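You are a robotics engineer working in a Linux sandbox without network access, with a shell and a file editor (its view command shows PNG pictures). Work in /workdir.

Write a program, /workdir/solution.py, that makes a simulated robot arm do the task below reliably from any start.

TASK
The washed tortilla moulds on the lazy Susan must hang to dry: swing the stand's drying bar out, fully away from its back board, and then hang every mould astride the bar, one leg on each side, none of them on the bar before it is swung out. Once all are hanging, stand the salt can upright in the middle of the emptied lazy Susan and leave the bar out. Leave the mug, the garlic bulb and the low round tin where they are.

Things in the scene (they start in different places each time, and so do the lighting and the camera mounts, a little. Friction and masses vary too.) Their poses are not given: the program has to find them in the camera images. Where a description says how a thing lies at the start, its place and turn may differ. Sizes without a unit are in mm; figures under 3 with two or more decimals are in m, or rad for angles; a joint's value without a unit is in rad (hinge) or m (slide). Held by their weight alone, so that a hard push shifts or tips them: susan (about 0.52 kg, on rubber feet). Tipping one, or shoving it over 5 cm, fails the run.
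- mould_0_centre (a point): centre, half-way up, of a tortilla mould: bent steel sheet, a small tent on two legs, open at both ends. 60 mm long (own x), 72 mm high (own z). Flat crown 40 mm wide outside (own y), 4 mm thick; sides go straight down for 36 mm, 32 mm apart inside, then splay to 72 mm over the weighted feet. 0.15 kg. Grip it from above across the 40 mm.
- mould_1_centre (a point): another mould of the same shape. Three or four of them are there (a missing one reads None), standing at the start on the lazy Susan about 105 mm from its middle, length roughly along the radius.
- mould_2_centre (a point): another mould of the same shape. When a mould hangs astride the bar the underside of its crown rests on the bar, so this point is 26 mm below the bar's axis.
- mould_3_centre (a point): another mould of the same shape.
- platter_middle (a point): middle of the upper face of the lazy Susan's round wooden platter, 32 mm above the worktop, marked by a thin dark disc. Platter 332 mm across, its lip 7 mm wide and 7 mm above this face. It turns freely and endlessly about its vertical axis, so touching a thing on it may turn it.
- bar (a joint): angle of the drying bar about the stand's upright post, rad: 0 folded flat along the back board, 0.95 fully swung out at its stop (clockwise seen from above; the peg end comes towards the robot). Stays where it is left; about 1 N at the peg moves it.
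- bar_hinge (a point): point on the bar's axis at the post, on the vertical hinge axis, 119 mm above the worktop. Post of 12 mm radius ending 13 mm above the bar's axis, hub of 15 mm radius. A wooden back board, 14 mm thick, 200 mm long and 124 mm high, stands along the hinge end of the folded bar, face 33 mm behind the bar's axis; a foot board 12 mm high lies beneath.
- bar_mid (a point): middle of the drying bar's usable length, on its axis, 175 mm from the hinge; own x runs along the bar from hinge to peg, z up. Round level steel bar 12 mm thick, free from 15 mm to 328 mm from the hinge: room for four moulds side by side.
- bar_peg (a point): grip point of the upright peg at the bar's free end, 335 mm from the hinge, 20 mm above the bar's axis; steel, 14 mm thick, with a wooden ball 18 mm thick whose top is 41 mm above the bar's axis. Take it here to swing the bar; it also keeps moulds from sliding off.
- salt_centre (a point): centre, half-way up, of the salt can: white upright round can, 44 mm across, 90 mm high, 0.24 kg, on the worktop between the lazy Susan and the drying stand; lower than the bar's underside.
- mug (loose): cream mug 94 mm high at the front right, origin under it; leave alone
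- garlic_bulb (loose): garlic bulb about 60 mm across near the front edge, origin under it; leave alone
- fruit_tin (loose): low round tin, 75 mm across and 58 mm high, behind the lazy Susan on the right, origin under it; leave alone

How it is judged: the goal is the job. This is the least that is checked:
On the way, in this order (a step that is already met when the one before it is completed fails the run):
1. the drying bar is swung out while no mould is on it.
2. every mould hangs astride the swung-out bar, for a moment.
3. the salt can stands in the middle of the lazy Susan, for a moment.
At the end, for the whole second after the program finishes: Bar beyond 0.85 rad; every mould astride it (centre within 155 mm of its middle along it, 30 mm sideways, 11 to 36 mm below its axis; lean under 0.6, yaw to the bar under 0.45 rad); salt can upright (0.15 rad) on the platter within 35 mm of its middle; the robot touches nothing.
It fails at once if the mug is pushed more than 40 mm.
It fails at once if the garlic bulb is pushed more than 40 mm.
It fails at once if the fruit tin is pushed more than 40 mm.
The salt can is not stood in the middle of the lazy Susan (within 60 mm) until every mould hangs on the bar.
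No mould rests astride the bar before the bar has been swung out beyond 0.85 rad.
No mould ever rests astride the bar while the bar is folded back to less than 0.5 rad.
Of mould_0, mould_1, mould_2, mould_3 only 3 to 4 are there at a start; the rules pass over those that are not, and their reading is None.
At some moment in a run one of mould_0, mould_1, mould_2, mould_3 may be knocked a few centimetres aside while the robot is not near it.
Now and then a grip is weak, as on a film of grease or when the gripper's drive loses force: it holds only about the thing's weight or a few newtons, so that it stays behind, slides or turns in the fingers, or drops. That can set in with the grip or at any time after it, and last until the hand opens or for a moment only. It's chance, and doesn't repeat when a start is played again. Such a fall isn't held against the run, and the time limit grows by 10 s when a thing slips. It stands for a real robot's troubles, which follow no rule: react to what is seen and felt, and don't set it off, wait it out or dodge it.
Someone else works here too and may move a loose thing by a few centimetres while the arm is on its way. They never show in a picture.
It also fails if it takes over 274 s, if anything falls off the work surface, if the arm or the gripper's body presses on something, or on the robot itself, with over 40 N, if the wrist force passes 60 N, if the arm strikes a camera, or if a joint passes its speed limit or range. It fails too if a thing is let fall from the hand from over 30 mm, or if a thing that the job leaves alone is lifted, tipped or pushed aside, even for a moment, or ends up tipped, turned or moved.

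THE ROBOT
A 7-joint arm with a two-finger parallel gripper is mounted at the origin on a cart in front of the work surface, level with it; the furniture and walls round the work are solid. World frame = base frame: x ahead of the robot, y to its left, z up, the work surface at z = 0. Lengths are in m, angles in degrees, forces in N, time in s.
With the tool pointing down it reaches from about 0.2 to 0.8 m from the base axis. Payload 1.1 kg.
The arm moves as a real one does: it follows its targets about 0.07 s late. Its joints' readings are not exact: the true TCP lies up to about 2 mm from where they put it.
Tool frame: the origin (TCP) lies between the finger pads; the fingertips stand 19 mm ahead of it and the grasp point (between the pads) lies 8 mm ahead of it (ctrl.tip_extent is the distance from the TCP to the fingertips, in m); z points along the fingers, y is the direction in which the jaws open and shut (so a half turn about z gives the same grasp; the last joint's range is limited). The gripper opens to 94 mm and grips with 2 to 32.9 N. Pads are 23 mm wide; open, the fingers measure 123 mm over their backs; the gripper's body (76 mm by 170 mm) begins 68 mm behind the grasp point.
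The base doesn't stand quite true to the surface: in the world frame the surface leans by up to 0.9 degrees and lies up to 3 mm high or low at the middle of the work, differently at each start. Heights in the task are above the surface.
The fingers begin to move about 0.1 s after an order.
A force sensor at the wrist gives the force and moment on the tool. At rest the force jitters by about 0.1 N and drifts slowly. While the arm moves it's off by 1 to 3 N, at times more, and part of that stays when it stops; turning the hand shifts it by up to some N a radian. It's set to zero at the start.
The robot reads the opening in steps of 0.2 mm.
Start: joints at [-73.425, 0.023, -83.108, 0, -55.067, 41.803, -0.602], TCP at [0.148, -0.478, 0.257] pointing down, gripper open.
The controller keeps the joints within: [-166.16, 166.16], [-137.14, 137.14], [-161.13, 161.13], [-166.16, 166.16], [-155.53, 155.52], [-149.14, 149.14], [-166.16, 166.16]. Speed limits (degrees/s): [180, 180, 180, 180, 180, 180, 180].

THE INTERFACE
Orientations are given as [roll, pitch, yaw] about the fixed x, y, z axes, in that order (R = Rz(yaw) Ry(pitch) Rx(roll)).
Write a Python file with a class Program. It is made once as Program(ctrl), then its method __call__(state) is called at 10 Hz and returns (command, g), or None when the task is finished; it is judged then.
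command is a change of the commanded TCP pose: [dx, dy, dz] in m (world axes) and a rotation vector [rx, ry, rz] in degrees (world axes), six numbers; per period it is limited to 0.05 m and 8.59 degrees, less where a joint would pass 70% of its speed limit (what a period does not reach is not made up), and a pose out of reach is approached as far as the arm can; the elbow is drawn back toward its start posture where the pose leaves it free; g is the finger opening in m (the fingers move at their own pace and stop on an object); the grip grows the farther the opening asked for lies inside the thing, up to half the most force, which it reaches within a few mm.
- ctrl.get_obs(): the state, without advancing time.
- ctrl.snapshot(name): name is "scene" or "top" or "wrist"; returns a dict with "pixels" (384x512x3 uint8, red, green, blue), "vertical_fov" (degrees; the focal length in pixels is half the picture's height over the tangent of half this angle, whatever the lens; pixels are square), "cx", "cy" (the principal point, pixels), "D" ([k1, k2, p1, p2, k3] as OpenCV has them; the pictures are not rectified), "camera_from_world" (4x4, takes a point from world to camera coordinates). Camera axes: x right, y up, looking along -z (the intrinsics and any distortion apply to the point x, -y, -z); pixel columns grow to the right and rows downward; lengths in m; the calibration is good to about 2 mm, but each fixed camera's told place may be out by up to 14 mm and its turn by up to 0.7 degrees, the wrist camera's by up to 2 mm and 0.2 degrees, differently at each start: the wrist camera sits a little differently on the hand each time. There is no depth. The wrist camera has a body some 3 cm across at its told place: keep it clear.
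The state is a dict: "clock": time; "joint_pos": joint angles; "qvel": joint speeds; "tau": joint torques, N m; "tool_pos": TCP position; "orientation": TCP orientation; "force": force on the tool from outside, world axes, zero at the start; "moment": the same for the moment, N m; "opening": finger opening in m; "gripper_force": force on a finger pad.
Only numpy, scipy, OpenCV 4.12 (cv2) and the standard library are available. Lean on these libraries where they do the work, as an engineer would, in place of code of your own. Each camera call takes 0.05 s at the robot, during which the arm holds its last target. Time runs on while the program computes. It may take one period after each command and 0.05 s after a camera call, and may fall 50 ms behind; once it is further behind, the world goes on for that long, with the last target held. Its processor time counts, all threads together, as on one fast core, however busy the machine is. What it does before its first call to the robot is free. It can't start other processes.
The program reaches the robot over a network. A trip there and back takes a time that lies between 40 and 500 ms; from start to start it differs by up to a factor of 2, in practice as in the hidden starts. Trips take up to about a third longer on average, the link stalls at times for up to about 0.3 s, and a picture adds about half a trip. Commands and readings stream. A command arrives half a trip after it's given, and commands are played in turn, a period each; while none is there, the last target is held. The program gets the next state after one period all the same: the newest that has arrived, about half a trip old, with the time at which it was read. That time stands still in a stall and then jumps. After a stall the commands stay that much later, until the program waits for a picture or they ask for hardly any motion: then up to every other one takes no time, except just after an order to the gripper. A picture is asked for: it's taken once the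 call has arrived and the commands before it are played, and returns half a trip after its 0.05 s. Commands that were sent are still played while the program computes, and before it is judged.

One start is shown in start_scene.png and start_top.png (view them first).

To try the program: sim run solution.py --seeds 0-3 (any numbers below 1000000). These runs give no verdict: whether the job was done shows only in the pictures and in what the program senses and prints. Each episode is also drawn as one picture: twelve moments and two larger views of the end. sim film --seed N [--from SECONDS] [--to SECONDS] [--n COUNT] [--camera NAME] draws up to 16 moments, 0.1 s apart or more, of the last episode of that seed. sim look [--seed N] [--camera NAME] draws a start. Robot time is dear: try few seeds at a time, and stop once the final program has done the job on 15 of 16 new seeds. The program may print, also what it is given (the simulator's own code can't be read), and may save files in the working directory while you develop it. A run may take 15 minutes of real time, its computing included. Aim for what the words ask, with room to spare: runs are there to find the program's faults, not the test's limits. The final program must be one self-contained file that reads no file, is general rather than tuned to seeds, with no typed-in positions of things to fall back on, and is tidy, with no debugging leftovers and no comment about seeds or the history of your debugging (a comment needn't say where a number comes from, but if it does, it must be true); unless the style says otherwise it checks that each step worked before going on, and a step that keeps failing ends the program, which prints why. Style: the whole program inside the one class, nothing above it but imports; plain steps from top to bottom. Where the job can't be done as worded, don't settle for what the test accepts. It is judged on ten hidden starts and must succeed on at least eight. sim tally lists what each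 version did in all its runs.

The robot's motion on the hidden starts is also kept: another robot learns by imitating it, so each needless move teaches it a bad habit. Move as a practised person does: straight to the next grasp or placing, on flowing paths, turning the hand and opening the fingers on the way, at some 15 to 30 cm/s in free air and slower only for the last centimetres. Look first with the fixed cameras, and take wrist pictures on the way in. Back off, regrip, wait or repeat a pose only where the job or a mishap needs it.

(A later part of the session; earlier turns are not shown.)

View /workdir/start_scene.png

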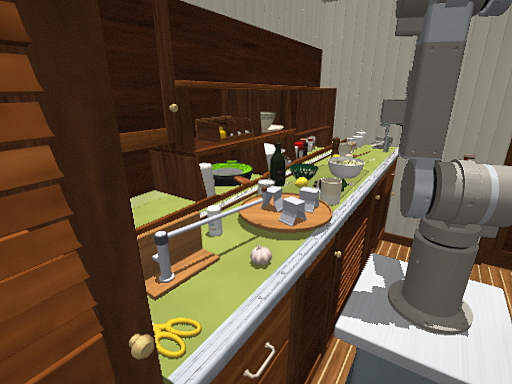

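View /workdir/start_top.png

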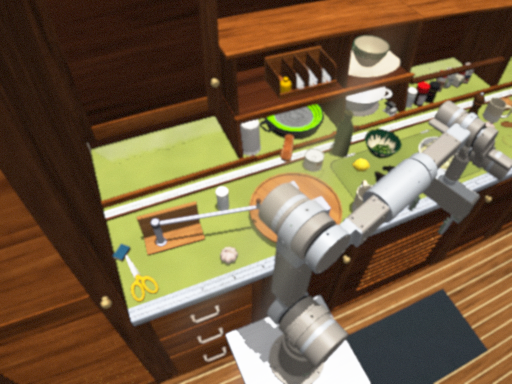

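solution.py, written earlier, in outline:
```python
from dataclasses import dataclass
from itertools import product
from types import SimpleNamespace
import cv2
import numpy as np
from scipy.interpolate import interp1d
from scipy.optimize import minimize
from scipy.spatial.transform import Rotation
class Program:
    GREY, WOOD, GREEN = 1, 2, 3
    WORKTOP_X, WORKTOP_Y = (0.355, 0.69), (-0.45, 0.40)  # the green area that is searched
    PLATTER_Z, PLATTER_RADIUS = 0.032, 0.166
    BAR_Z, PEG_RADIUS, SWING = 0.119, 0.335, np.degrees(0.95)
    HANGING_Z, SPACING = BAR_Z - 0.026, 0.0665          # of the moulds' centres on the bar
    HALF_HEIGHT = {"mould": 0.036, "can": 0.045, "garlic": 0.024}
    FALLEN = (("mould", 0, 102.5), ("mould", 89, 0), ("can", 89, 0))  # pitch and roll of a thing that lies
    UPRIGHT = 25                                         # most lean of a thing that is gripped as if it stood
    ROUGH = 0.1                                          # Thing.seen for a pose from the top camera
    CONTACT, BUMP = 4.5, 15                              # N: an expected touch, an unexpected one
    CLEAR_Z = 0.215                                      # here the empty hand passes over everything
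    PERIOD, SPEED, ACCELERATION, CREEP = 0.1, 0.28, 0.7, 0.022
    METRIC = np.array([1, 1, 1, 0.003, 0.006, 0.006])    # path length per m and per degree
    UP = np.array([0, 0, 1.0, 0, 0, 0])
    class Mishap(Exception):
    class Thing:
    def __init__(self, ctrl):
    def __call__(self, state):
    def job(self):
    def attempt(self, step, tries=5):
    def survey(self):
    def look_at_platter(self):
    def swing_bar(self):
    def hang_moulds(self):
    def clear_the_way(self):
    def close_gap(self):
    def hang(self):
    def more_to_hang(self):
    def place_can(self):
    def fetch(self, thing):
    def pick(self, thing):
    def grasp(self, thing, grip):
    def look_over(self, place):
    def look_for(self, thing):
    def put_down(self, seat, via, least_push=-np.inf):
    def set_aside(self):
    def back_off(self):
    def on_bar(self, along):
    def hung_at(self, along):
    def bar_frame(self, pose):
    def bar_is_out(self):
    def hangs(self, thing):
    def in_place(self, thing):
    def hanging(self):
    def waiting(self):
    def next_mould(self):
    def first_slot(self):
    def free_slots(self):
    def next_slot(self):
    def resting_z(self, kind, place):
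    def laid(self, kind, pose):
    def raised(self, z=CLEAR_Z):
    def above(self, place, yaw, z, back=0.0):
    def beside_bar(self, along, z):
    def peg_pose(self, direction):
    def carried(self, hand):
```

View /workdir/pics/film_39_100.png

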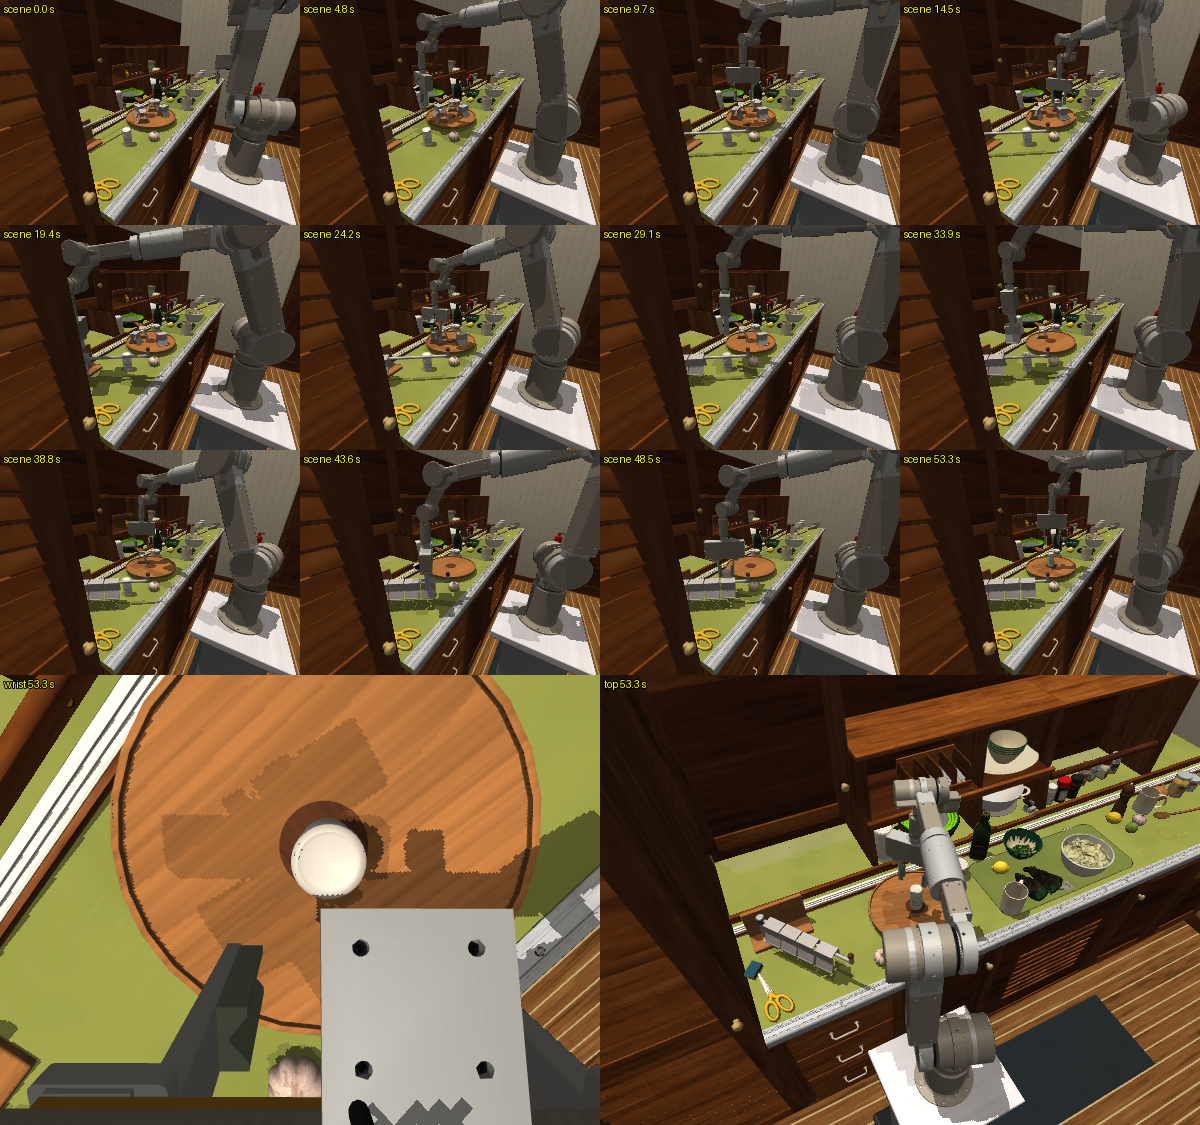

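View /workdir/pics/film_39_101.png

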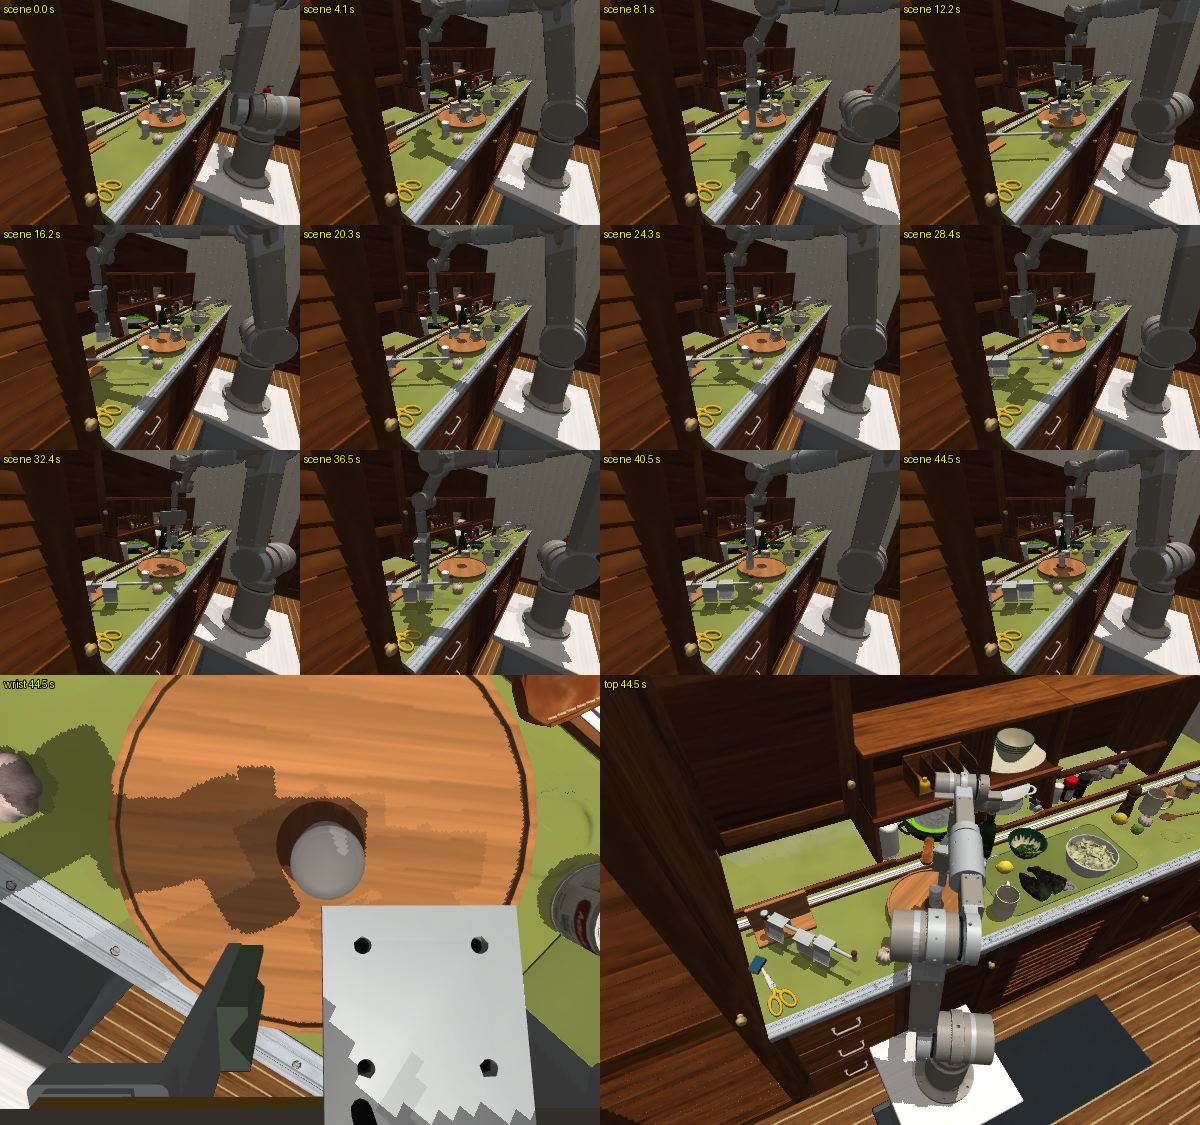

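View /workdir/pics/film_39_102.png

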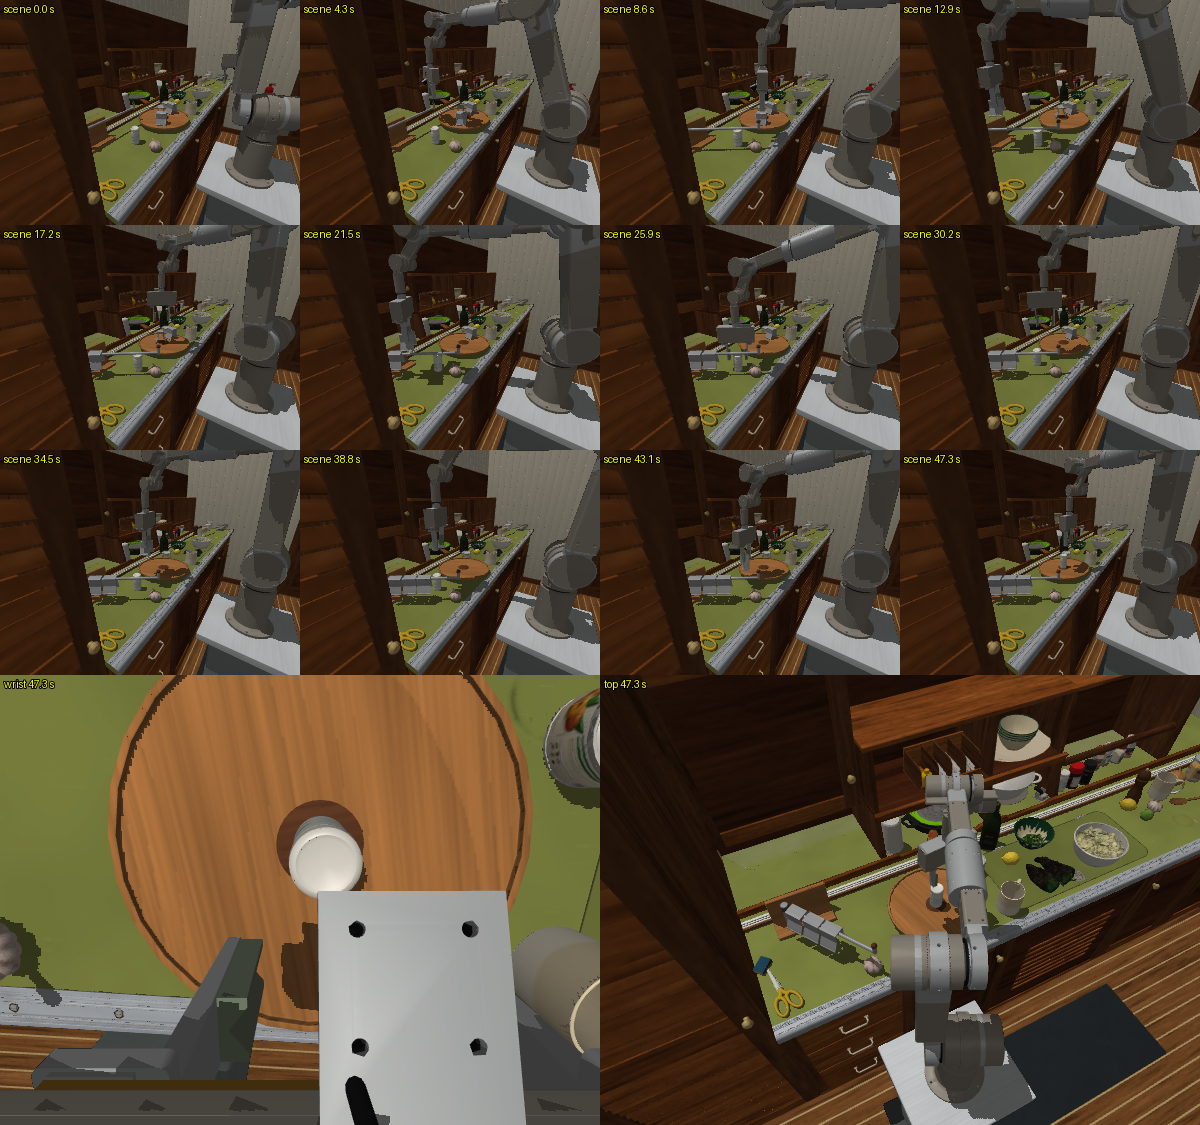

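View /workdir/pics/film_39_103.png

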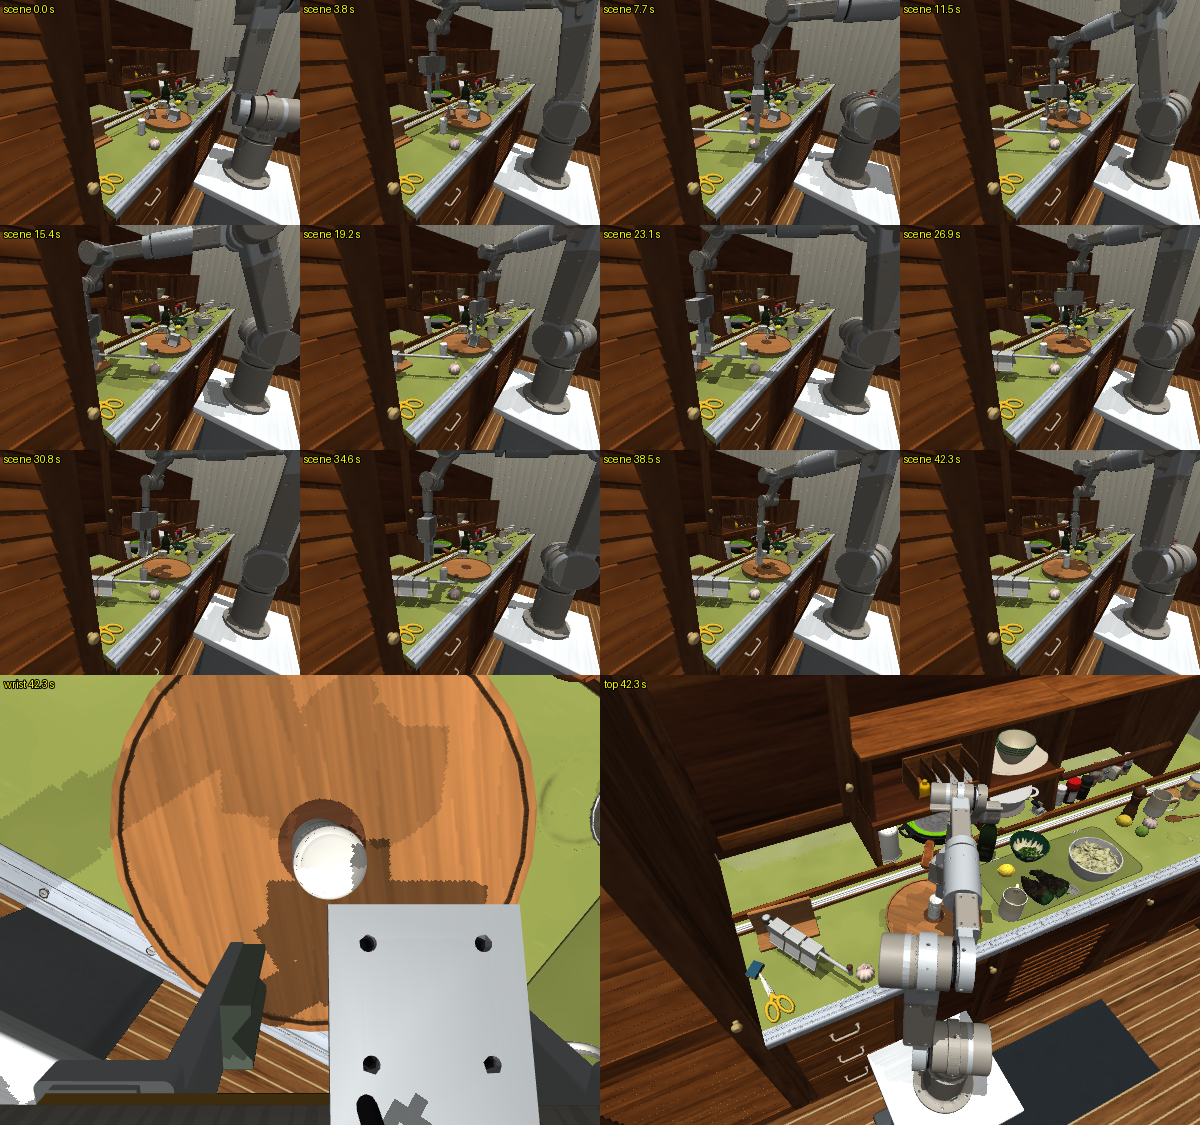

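```bash
cd /workdir && sim film --seed 102 --from 22 --to 31 --n 12 --camera wrist; sim run solution.py --seeds 104-107
```

```text
picture: /workdir/pics/part_4_102.png
seed 104: ran (39.8 s, 0.12 s of it while the program computed)
  peaks (forces smoothed over 0.04 s; joint_speed as a share of its limit): {'wrist_N': 14.57, 'joint_speed': 0.48}; upsets: ['mould_0 knocked at 35.6 s']
  printed:
    Done: 3 moulds hang on the bar and the can stands on the lazy Susan.
seed 105: ran (35.41 s, 0.1 s of it while the program computed)
  peaks (forces smoothed over 0.04 s; joint_speed as a share of its limit): {'wrist_N': 16.74, 'joint_speed': 0.52}; upsets: ['salt was moved 29 mm at 6.1 s']
  printed:
    26.1 s, hang_moulds: there is no room to grip the can
    27.6 s, hang_moulds: there is no room to grip the can
    28.3 s, hang_moulds: there is no room to grip the can
    29.1 s, hang_moulds: there is no room to grip the can
    29.8 s, hang_moulds: there is no room to grip the can
    30.6 s, hang_moulds: there is no room to grip the can
    31.3 s, hang_moulds: there is no room to grip the can
    32.0 s, hang_moulds: there is no room to grip the can
    32.8 s, hang_moulds: there is no room to grip the can
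    33.5 s, hang_moulds: there is no room to grip the can
    Stopped: 10 tries failed, the last in hang_moulds: there is no room to grip the can
seed 106: ran (40.15 s, 0.28 s of it while the program computed)
  peaks (forces smoothed over 0.04 s; joint_speed as a share of its limit): {'wrist_N': 16.48, 'joint_speed': 0.49}
  printed:
    Done: 3 moulds hang on the bar and the can stands on the lazy Susan.
seed 107: ran (50.49 s, 0.19 s of it while the program computed)
  peaks (forces smoothed over 0.04 s; joint_speed as a share of its limit): {'wrist_N': 14.17, 'joint_speed': 0.52}; upsets: ['mould_1 knocked at 46.2 s']
  printed:
    Done: 4 moulds hang on the bar and the can stands on the lazy Susan.
seed 104 drawn, picture: /workdir/pics/film_43_104.png
seed 105 drawn, picture: /workdir/pics/film_43_105.png
seed 106 drawn, picture: /workdir/pics/film_43_106.png
seed 107 drawn, picture: /workdir/pics/film_43_107.png
4 run
```

View /workdir/pics/film_43_105.png

View /workdir/pics/part_4_102.png

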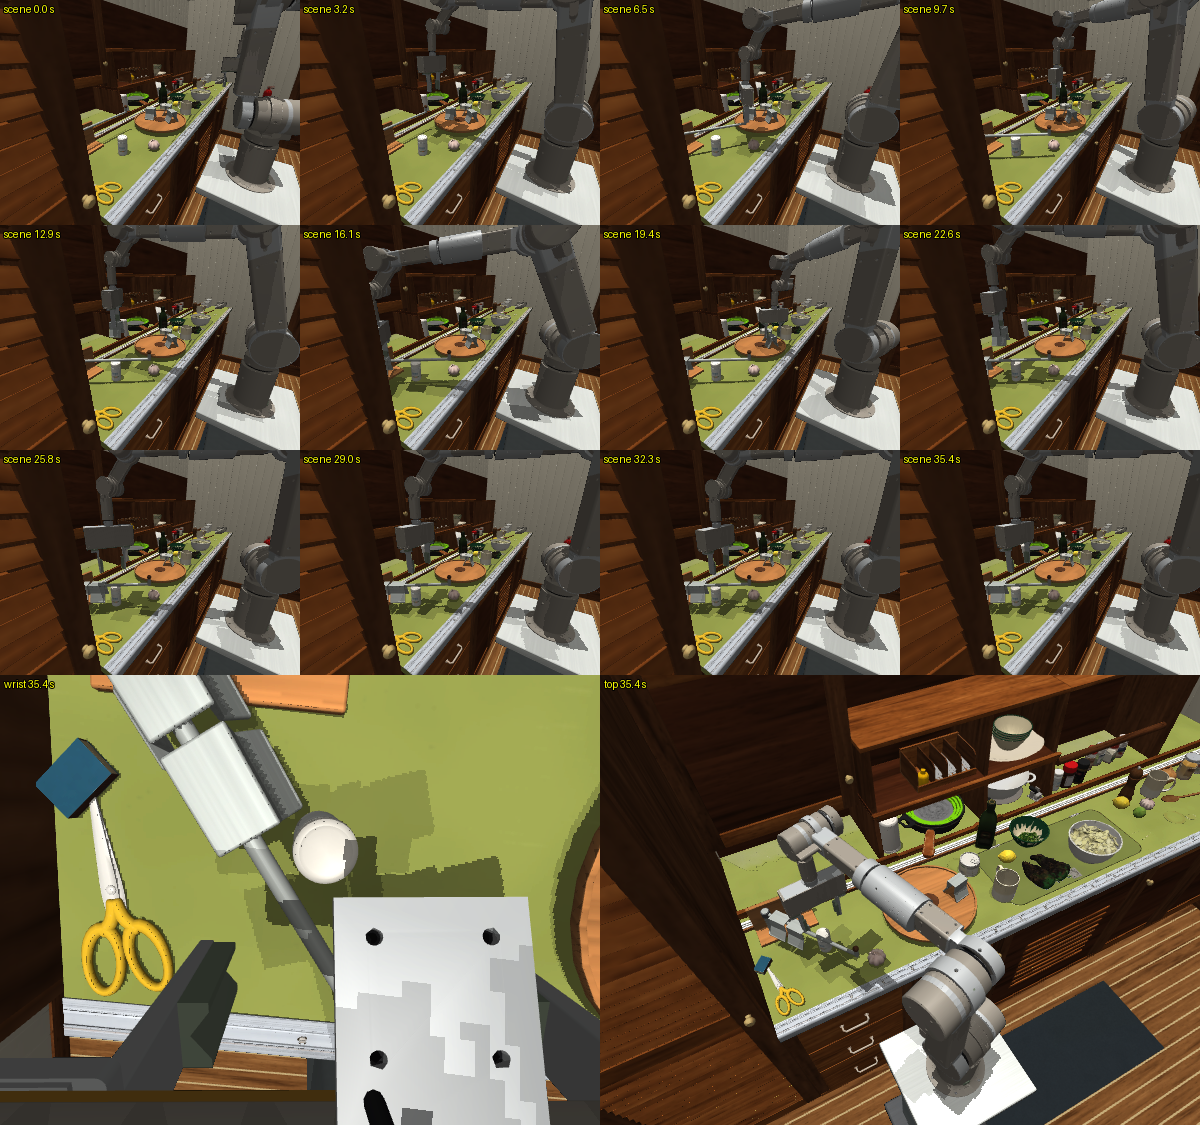

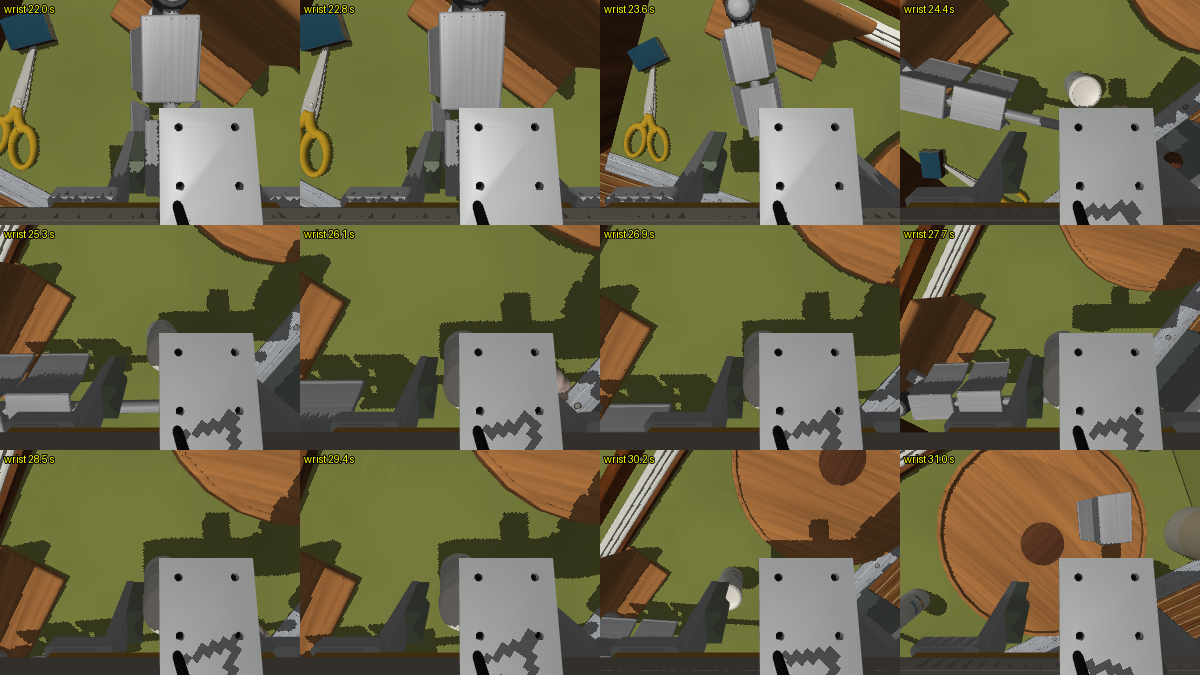

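```bash
cd /workdir && cat t4.py util.py; ls data; sim look --seed 105 --camera top; sim --help | head -40
```

View /workdir/pics/film_43_104.png

View /workdir/pics/film_43_106.png

View /workdir/pics/film_43_107.png

```text
from util import *
import solution, show
np.set_printoptions(precision=3,suppress=True,linewidth=200)
class C:
    def snapshot(s,n): return s.d[n]
    def get_obs(s): return {'tool_pos':np.zeros(3)}
c=C(); ims=[]
for f in sorted(glob.glob('data/p_*')):
    c.d=pickle.load(open(f,'rb')); P=solution.Program(c); P.state={'clock':0}; P.survey()
    ims.append(cv2.resize(show.draw(dict(c.d['top'],clock=0,model=vars(P)))[140:300,100:380],None,fx=2,fy=2))
cv2.imwrite('a.png',tile(ims,3))
import numpy as np, cv2, pickle, glob
def K(c):
    f=192/np.tan(np.radians(c['vertical_fov'])/2)
    return np.array([[f,0,c['cx']],[0,f,c['cy']],[0,0,1]])
def proj(c,P):
    T=np.diag([1,-1,-1,1.])@c['camera_from_world']
    P=np.asarray(P,float); sh=P.shape[:-1]
    q=P.reshape(-1,3)@T[:3,:3].T+T[:3,3]
    x=q[:,:2]/q[:,2:]; r2=(x**2).sum(1,keepdims=True)
    x=x*(1+c['D'][0]*np.minimum(r2,2))
    k=K(c)
    return (x*k[0,0]+k[:2,2]).reshape(sh+(2,))
def ray(c,uv):
    x=cv2.undistortPoints(np.array(uv,float).reshape(-1,1,2),K(c),np.array(c['D'])).reshape(-1,2)
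    T=np.linalg.inv(c['camera_from_world'])
    return T[:3,3], np.c_[x[:,0],-x[:,1],-np.ones(len(x))]@T[:3,:3].T
def onz(c,uv,z):
    o,d=ray(c,uv); return o+d*((z-o[2])/d[:,2:])
def ortho(c,z,xr=(0.1,0.8),yr=(-0.55,0.55),res=0.0015):
    xs=np.arange(xr[1],xr[0],-res); ys=np.arange(yr[1],yr[0],-res)
    X,Y=np.meshgrid(xs,ys,indexing='ij')
    uv=proj(c,np.stack([X,Y,X*0+z],-1)).astype(np.float32)
    im=cv2.remap(np.ascontiguousarray(c['pixels'][:,:,::-1]),uv[...,0],uv[...,1],cv2.INTER_CUBIC)
    for x in np.arange(np.ceil(xr[0]*10)/10,xr[1],.1):
        for y in np.arange(np.ceil(yr[0]*10)/10,yr[1],.1):
            p=(int((yr[1]-y)/res),int((xr[1]-x)/res))
            cv2.drawMarker(im,p,(0,0,255) if abs(y)>1e-3 and abs(x-.4)>1e-3 else (255,0,0),cv2.MARKER_CROSS,6)
    return im
def tile(ims,n):
    ims=list(ims)
    while len(ims)%n: ims.append(ims[0]*0)
    return np.vstack([np.hstack(ims[i:i+n]) for i in range(0,len(ims),n)])
def tri(obs):
    A=np.zeros((3,3));b=np.zeros(3)
    for c,uv in obs:
        o,d=ray(c,[uv]); d=d[0]/np.linalg.norm(d[0]); M=np.eye(3)-np.outer(d,d); A+=M;b+=M@o
    p=np.linalg.solve(A,b)
    return p,[np.linalg.norm(proj(c,p)-uv).round(1) for c,uv in obs]
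p_1799217664390.pkl
p_1799217737561.pkl
p_1799217738990.pkl
p_1799217739005.pkl
p_1799217740455.pkl
p_1799217748225.pkl
p_1799217749097.pkl
p_1799217750204.pkl
p_1799217752057.pkl
p_1799217757576.pkl
p_1799217758072.pkl
p_1799217758601.pkl
run_1.pkl
run_2.pkl
run_3.pkl
run_4.pkl
run_5.pkl
run_6.pkl
run_7.pkl
run_8.pkl
s_1799217897039.pkl
s_1799217904573.pkl
s_1799217905239.pkl
picture: /workdir/pics/look_4.png
usage: sim [-h] {run,look,film,tally} ...

positional arguments:
  {run,look,film,tally}

options:
  -h, --help            show this help message and exit
```

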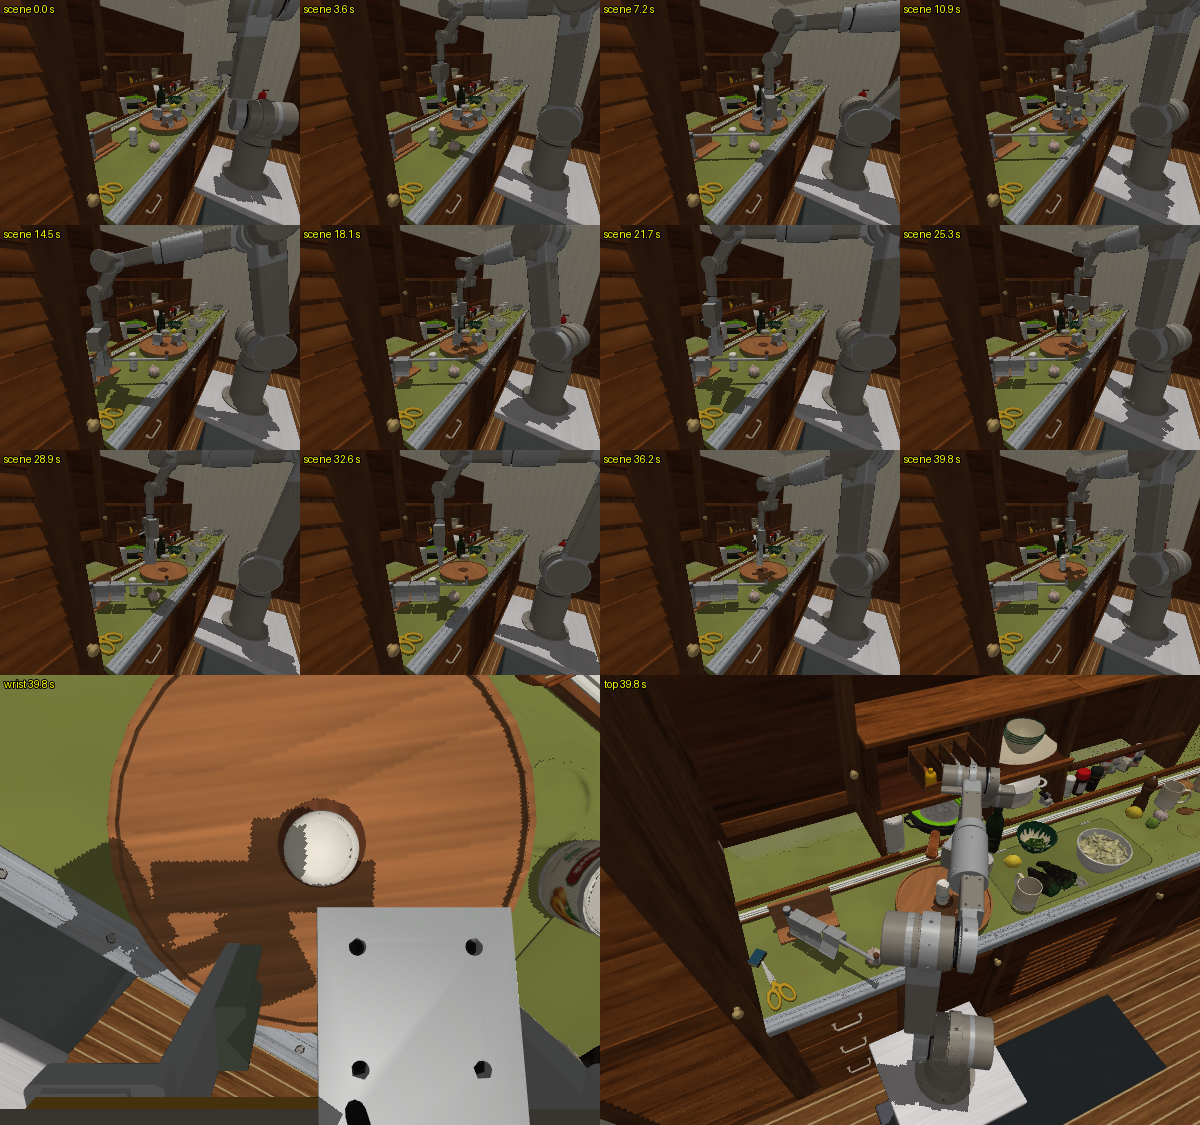

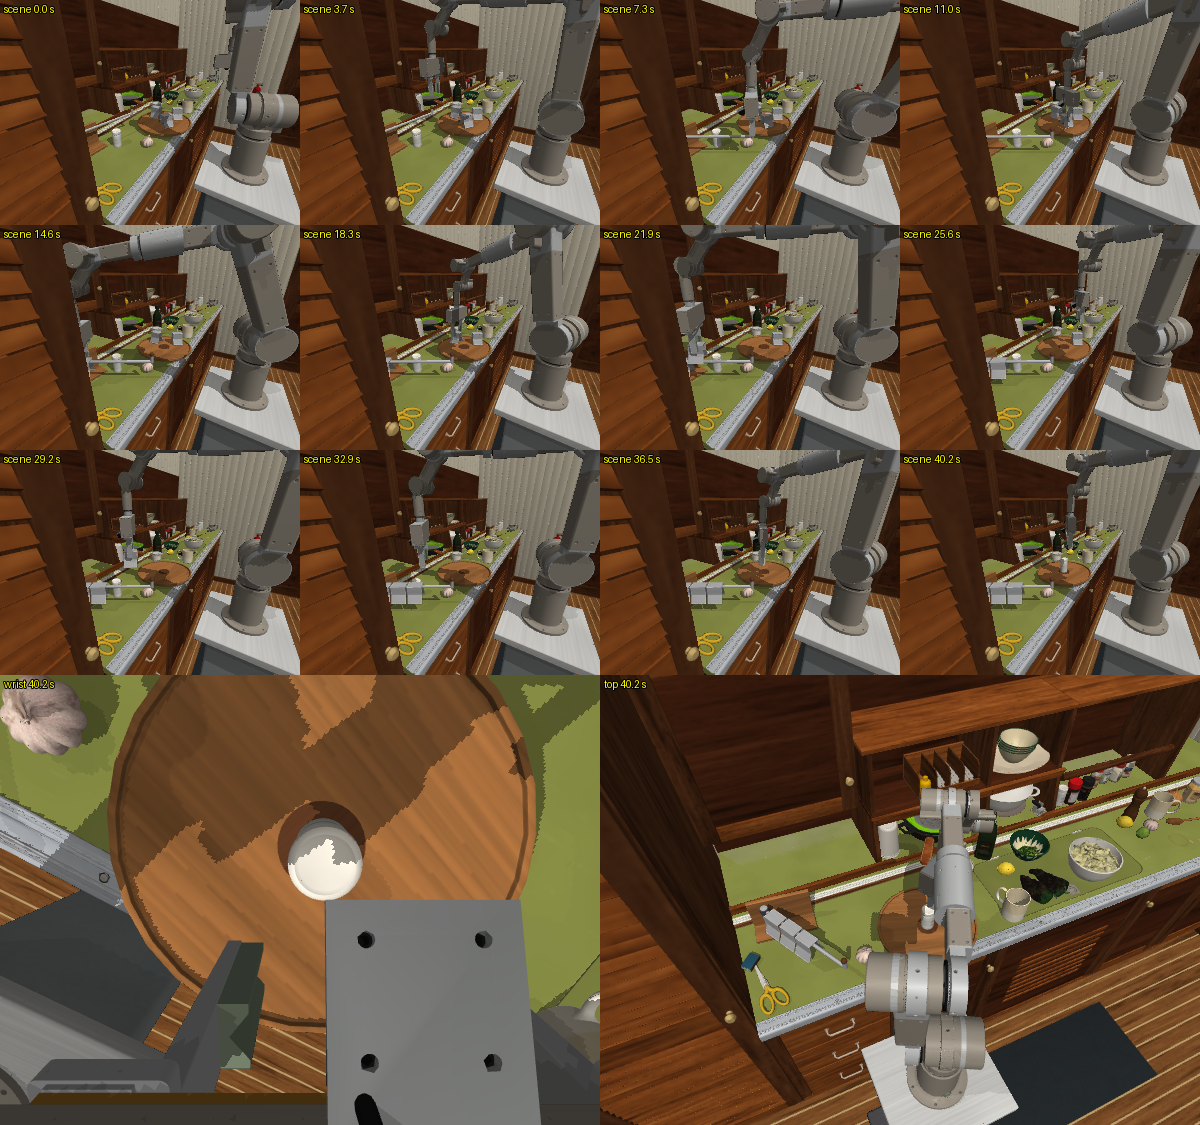

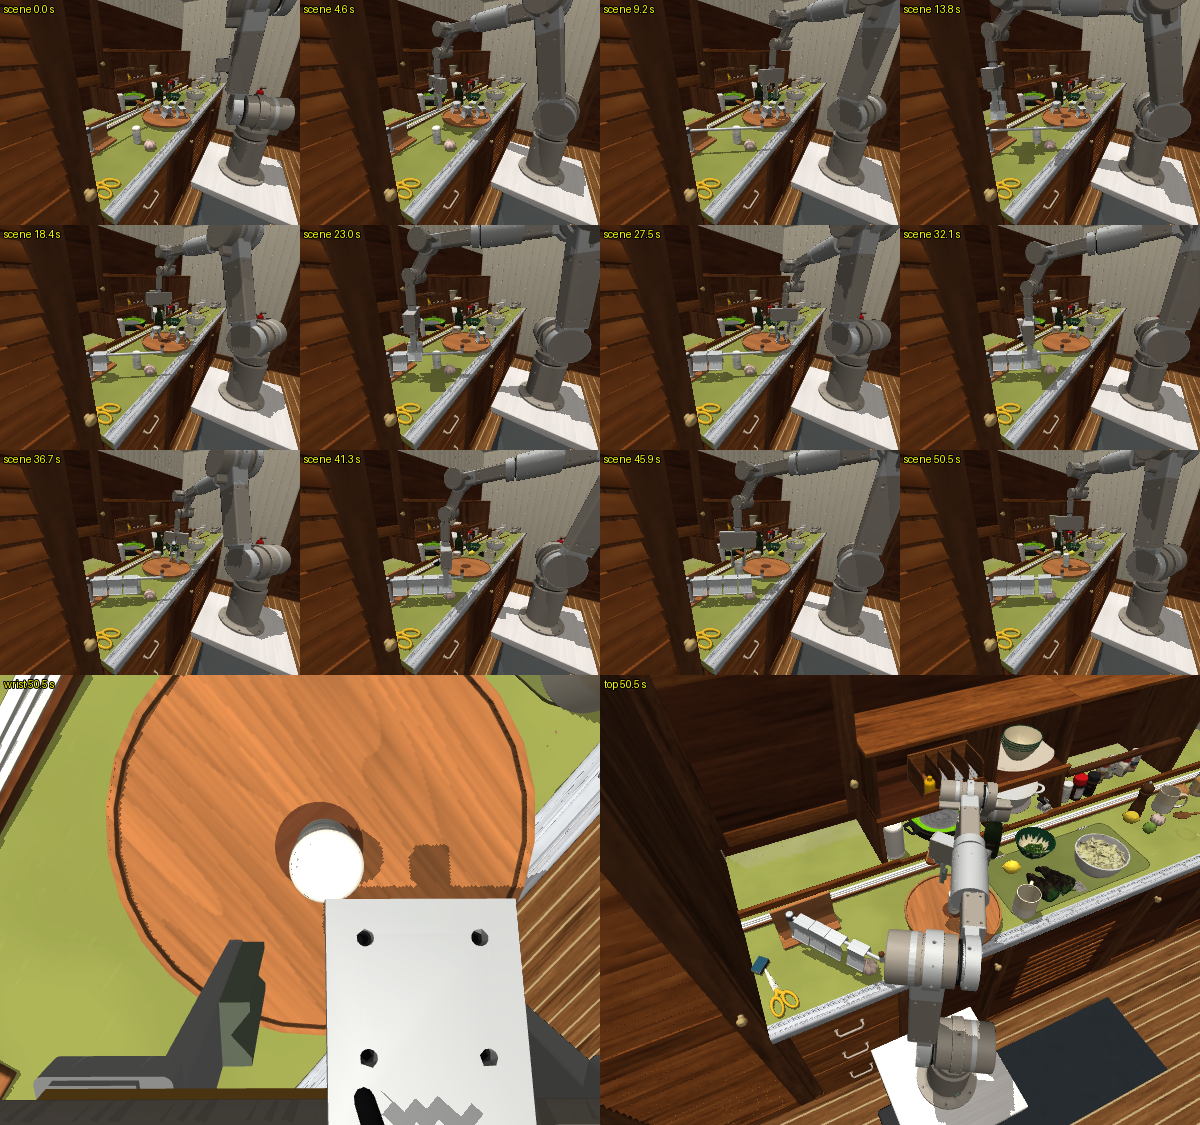

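```bash
cd /workdir && sim tally | tail -3; cat > stats.py <<'P'
from util import *
import solution
np.set_printoptions(precision=3,suppress=True,linewidth=200)
class C:
    def snapshot(s,n): return s.d[n]
c=C()
for f in sorted(glob.glob('data/p_*')):
    c.d=pickle.load(open(f,'rb')); P=solution.Program(c); P.state={'clock':0}; P.survey()
    P.bar=P.stand-[0,0,0,P.SWING,0,0]
    print(P.stand[[0,1,3]],'can',P.can.pose[:2],P.bar_frame(P.can.pose)[:2],'garlic',P.garlic.pose[:2],P.bar_frame(P.garlic.pose)[:2])
print()
for f in sorted(glob.glob('data/run_*')):
    pics,log=pickle.load(open(f,'rb'))
    m=[p for p in pics if p.get('before',{}).get('held')][0]['model']
    P.bar=m['bar']; print(f,[(t.kind,P.bar_frame(t.pose)[:2],round(t.seen,2)) for t in m['things'] if t.kind!='mould'])
P
python3 stats.py; python3 -c "
import cv2; print(cv2.imread('pics/look_4.png').shape)"
```

```text
version 15, dev.py: 1 runs, on seeds 2; peak wrist force 18 N, highest fall 0 mm, largest shift of a thing to be left alone 0 mm
version 16, dev.py: 1 runs, on seeds 2; peak wrist force 17 N, highest fall 0 mm, largest shift of a thing to be left alone 0 mm
version 17, solution.py as it stands: 8 runs, on seeds 100-107; peak wrist force 17 N, highest fall 0 mm, largest shift of a thing to be left alone 0 mm
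[  0.654   0.24  269.25 ] can [ 0.685 -0.05 ] [0.139 0.256] garlic [0.39  0.022] [0.34  0.029]
[  0.606   0.307 271.795] can [0.453 0.081] [0.259 0.087] garlic [0.381 0.015] [0.356 0.096]
[  0.664   0.318 271.533] can [0.507 0.056] [0.283 0.114] garlic [0.392 0.059] [0.373 0.042]
[  0.646   0.246 271.446] can [0.509 0.03 ] [0.239 0.09 ] garlic [0.409 0.033] [0.317 0.028]
[  0.625   0.282 269.094] can [0.659 0.023] [0.119 0.232] garlic [0.4   0.035] [0.326 0.076]
[  0.642   0.308 266.937] can [0.575 0.023] [0.21  0.205] garlic [0.392 0.039] [0.355 0.093]
[  0.63    0.299 271.47 ] can [ 0.627 -0.083] [0.232 0.303] garlic [0.415 0.045] [0.324 0.073]
[  0.637   0.3   268.864] can [0.654 0.035] [0.136 0.228] garlic [0.403 0.01 ] [0.357 0.107]
[  0.639   0.282 267.273] can [0.532 0.116] [0.18  0.082] garlic [0.399 0.027] [0.34  0.084]
[  0.666   0.321 272.077] can [0.618 0.106] [0.169 0.141] garlic [0.409 0.022] [0.386 0.08 ]
[  0.639   0.286 267.782] can [0.605 0.052] [0.157 0.177] garlic [0.385 0.034] [0.351 0.071]
[  0.617   0.326 271.964] can [0.582 0.056] [0.192 0.192] garlic [0.353 0.037] [0.385 0.069]

data/run_1.pkl [('can', array([0.257, 0.094]), np.float64(0.63)), ('garlic', array([0.352, 0.107]), np.float64(0.19))]
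data/run_2.pkl [('can', array([0.28 , 0.116]), 0.1), ('garlic', array([0.371, 0.046]), 0.1)]
data/run_3.pkl [('can', array([0.233, 0.081]), np.float64(0.44)), ('garlic', array([0.314, 0.049]), np.float64(0.66))]
data/run_4.pkl [('garlic', array([0.329, 0.086]), np.float64(0.93)), ('can', array([0.114, 0.24 ]), np.float64(0.36))]
data/run_5.pkl [('can', array([0.208, 0.216]), np.float64(0.52)), ('garlic', array([0.352, 0.105]), 0.1)]
data/run_6.pkl [('can', array([0.213, 0.313]), np.float64(0.76)), ('garlic', array([0.319, 0.084]), np.float64(0.33))]
data/run_7.pkl [('can', array([0.13 , 0.228]), np.float64(1.01)), ('garlic', array([0.356, 0.113]), 0.1)]
data/run_8.pkl [('can', array([0.163, 0.08 ]), np.float64(0.97)), ('garlic', array([0.335, 0.093]), 0.1)]
(384, 512, 3)
```

```bash
cd /workdir && mkdir -p looks && for s in 102 105 $(seq 200 235); do f=$(sim look --seed $s --camera top | awk '{print $2}'); mv $f looks/$s.png; done; cat > stats2.py <<'P'
from util import *
import solution, show
np.set_printoptions(precision=3,suppress=True,linewidth=200)
class C:
    def snapshot(s,n): return s.d
c=C()
base=pickle.load(open(sorted(glob.glob('data/p_*'))[0],'rb'))['top']
for f in sorted(glob.glob('data/p_*'))[:12]:
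    t=pickle.load(open(f,'rb'))['top']; print(np.linalg.inv(t['camera_from_world'])[:3,3],np.linalg.inv(t['camera_from_world'])[:3,2],t['vertical_fov'])
for f in sorted(glob.glob('looks/*')):
    c.d=dict(base,pixels=np.ascontiguousarray(cv2.imread(f)[:,:,::-1])); P=solution.Program(c); P.state={'clock':0}; P.survey()
    P.bar=P.stand-[0,0,0,P.SWING,0,0]
    print(f,P.stand[[0,1,3]],'can',P.can.pose[:2],P.bar_frame(P.can.pose)[:2],'garlic',P.garlic.pose[:2],P.bar_frame(P.garlic.pose)[:2])
P
python3 stats2.py
```

```text
[-0.214  0.253  1.144] [-0.56   0.263  0.786] 51.99366656701499
[-0.21   0.256  1.136] [-0.534  0.27   0.801] 51.99366656701499
[-0.234  0.232  1.166] [-0.559  0.249  0.791] 51.99366656701499
[-0.234  0.239  1.146] [-0.562  0.26   0.785] 51.99366656701499
[-0.211  0.255  1.128] [-0.553  0.277  0.786] 51.99366656701499
[-0.243  0.236  1.156] [-0.564  0.259  0.784] 51.99366656701499
[-0.227  0.231  1.17 ] [-0.545  0.251  0.8  ] 51.99366656701499
[-0.233  0.246  1.126] [-0.564  0.282  0.776] 51.99366656701499
[-0.239  0.255  1.155] [-0.563  0.277  0.779] 51.99366656701499
[-0.229  0.257  1.16 ] [-0.564  0.256  0.785] 51.99366656701499
[-0.219  0.236  1.17 ] [-0.545  0.27   0.794] 51.99366656701499
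[-0.254  0.255  1.119] [-0.577  0.261  0.774] 51.99366656701499
looks/102.png [  0.648   0.249 271.489] can [0.507 0.071] [0.22  0.057] garlic [0.39  0.063] [ 0.318 -0.007]
looks/105.png [  0.65    0.309 271.007] can [0.505 0.153] [0.209 0.039] garlic [0.412 0.042] [0.35  0.073]
looks/200.png [  0.67    0.327 266.074] can [ 0.627 -0.025] [0.222 0.277] garlic [0.414 0.031] [0.373 0.118]
looks/201.png [  0.639   0.28  269.47 ] can [0.529 0.093] [0.197 0.09 ] garlic [0.383 0.061] [0.335 0.032]
looks/202.png [  0.601   0.261 269.782] can [ 0.547 -0.015] [0.204 0.194] garlic [0.413 0.043] [0.28  0.069]
looks/203.png [  0.627   0.237 268.288] can [ 0.569 -0.057] [0.212 0.212] garlic [0.396 0.027] [0.309 0.046]
looks/204.png [  0.636   0.279 270.94 ] can [0.542 0.051] [0.21  0.128] garlic [0.406 0.08 ] [0.303 0.023]
looks/205.png [  0.67    0.278 271.576] can [ 0.679 -0.02 ] [0.172 0.243] garlic [0.427 0.031] [0.342 0.05 ]
looks/206.png [  0.618   0.284 273.355] can [0.538 0.149] [0.146 0.055] garlic [0.4   0.064] [0.307 0.034]
looks/207.png [  0.646   0.189 270.621] can [ 0.568 -0.061] [0.211 0.156] garlic [ 0.418 -0.012] [0.302 0.028]
looks/208.png [  0.633   0.28  270.831] can [0.492 0.   ] [0.28  0.142] garlic [0.411 0.004] [0.343 0.091]
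looks/209.png [  0.631   0.22  271.746] can [ 0.538 -0.02 ] [0.22  0.134] garlic [0.389 0.045] [ 0.299 -0.008]
looks/210.png [  0.654   0.319 270.818] can [0.513 0.049] [0.274 0.133] garlic [0.418 0.072] [0.337 0.059]
looks/211.png [  0.615   0.305 266.943] can [0.546 0.063] [0.188 0.167] garlic [0.388 0.028] [0.34  0.111]
looks/212.png [  0.697   0.299 266.125] can [0.597 0.082] [0.199 0.132] garlic [0.352 0.269] [ 0.31  -0.156]
looks/213.png [  0.674   0.321 269.825] can [0.654 0.12 ] [0.133 0.152] garlic [0.428 0.041] [0.362 0.085]
looks/214.png [  0.614   0.272 266.426] can [ 0.498 -0.019] [0.252 0.185] garlic [0.405 0.019] [0.311 0.104]
looks/215.png [  0.691   0.309 266.743] can [0.691 0.016] [0.157 0.248] garlic [ 0.428 -0.002] [0.389 0.123]
looks/216.png [  0.686   0.18  265.465] can [0.491 0.098] [ 0.209 -0.03 ] garlic [0.411 0.042] [ 0.307 -0.024]
looks/217.png [  0.658   0.311 269.627] can [0.562 0.205] [0.139 0.031] garlic [0.42  0.042] [0.35  0.082]
looks/218.png [  0.669   0.282 266.96 ] can [0.556 0.104] [0.192 0.09 ] garlic [0.426 0.05 ] [0.33  0.065]
looks/219.png [  0.626   0.299 268.21 ] can [ 0.635 -0.009] [0.164 0.261] garlic [0.433 0.003] [0.324 0.139]
looks/220.png [  0.646   0.291 269.47 ] can [0.555 0.151] [0.155 0.063] garlic [ 0.417 -0.007] [0.359 0.113]
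looks/221.png [  0.603   0.327 272.937] can [0.455 0.177] [0.209 0.025] garlic [0.381 0.048] [0.348 0.08 ]
looks/222.png [  0.551   0.277 264.658] can [0.438 0.165] [0.154 0.039] garlic [0.417 0.028] [0.242 0.148]
looks/223.png [  0.649   0.291 268.013] can [0.533 0.074] [0.217 0.117] garlic [0.419 0.074] [0.312 0.053]
looks/224.png [  0.624   0.269 262.295] can [ 0.648 -0.064] [0.135 0.305] garlic [0.393 0.037] [0.313 0.097]
looks/225.png [  0.62    0.223 262.823] can [0.503 0.057] [0.181 0.091] garlic [0.389 0.037] [0.291 0.054]
looks/226.png [  0.595   0.25  269.832] can [0.528 0.038] [0.178 0.134] garlic [0.404 0.055] [0.269 0.048]
looks/227.png [  0.632   0.312 273.223] can [0.553 0.048] [0.227 0.156] garlic [0.412 0.052] [0.334 0.064]
looks/228.png [  0.665   0.282 264.163] can [0.583 0.101] [0.161 0.117] garlic [0.425 0.064] [0.316 0.07 ]
looks/229.png [  0.643   0.266 269.208] can [0.513 0.166] [0.164 0.008] garlic [0.39  0.045] [0.333 0.037]
looks/230.png [  0.625   0.313 269.549] can [0.544 0.084] [0.198 0.141] garlic [0.383 0.015] [0.369 0.106]
looks/231.png [  0.578   0.242 271.492] can [ 0.619 -0.039] [0.136 0.249] garlic [ 0.406 -0.013] [0.291 0.099]
looks/232.png [  0.677   0.317 267.27 ] can [0.484 0.154] [0.25  0.033] garlic [0.424 0.064] [0.35  0.075]
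looks/233.png [  0.633   0.27  264.993] can [0.437 0.042] [0.284 0.097] garlic [0.48  0.129] [0.204 0.044]
looks/234.png [  0.536   0.234 272.474] can [ 0.355 -0.122] [0.361 0.169] garlic [0.392 0.004] [0.254 0.093]
looks/235.png [  0.654   0.332 268.439] can [0.508 0.143] [0.227 0.075] garlic [0.387 0.042] [0.383 0.091]
```

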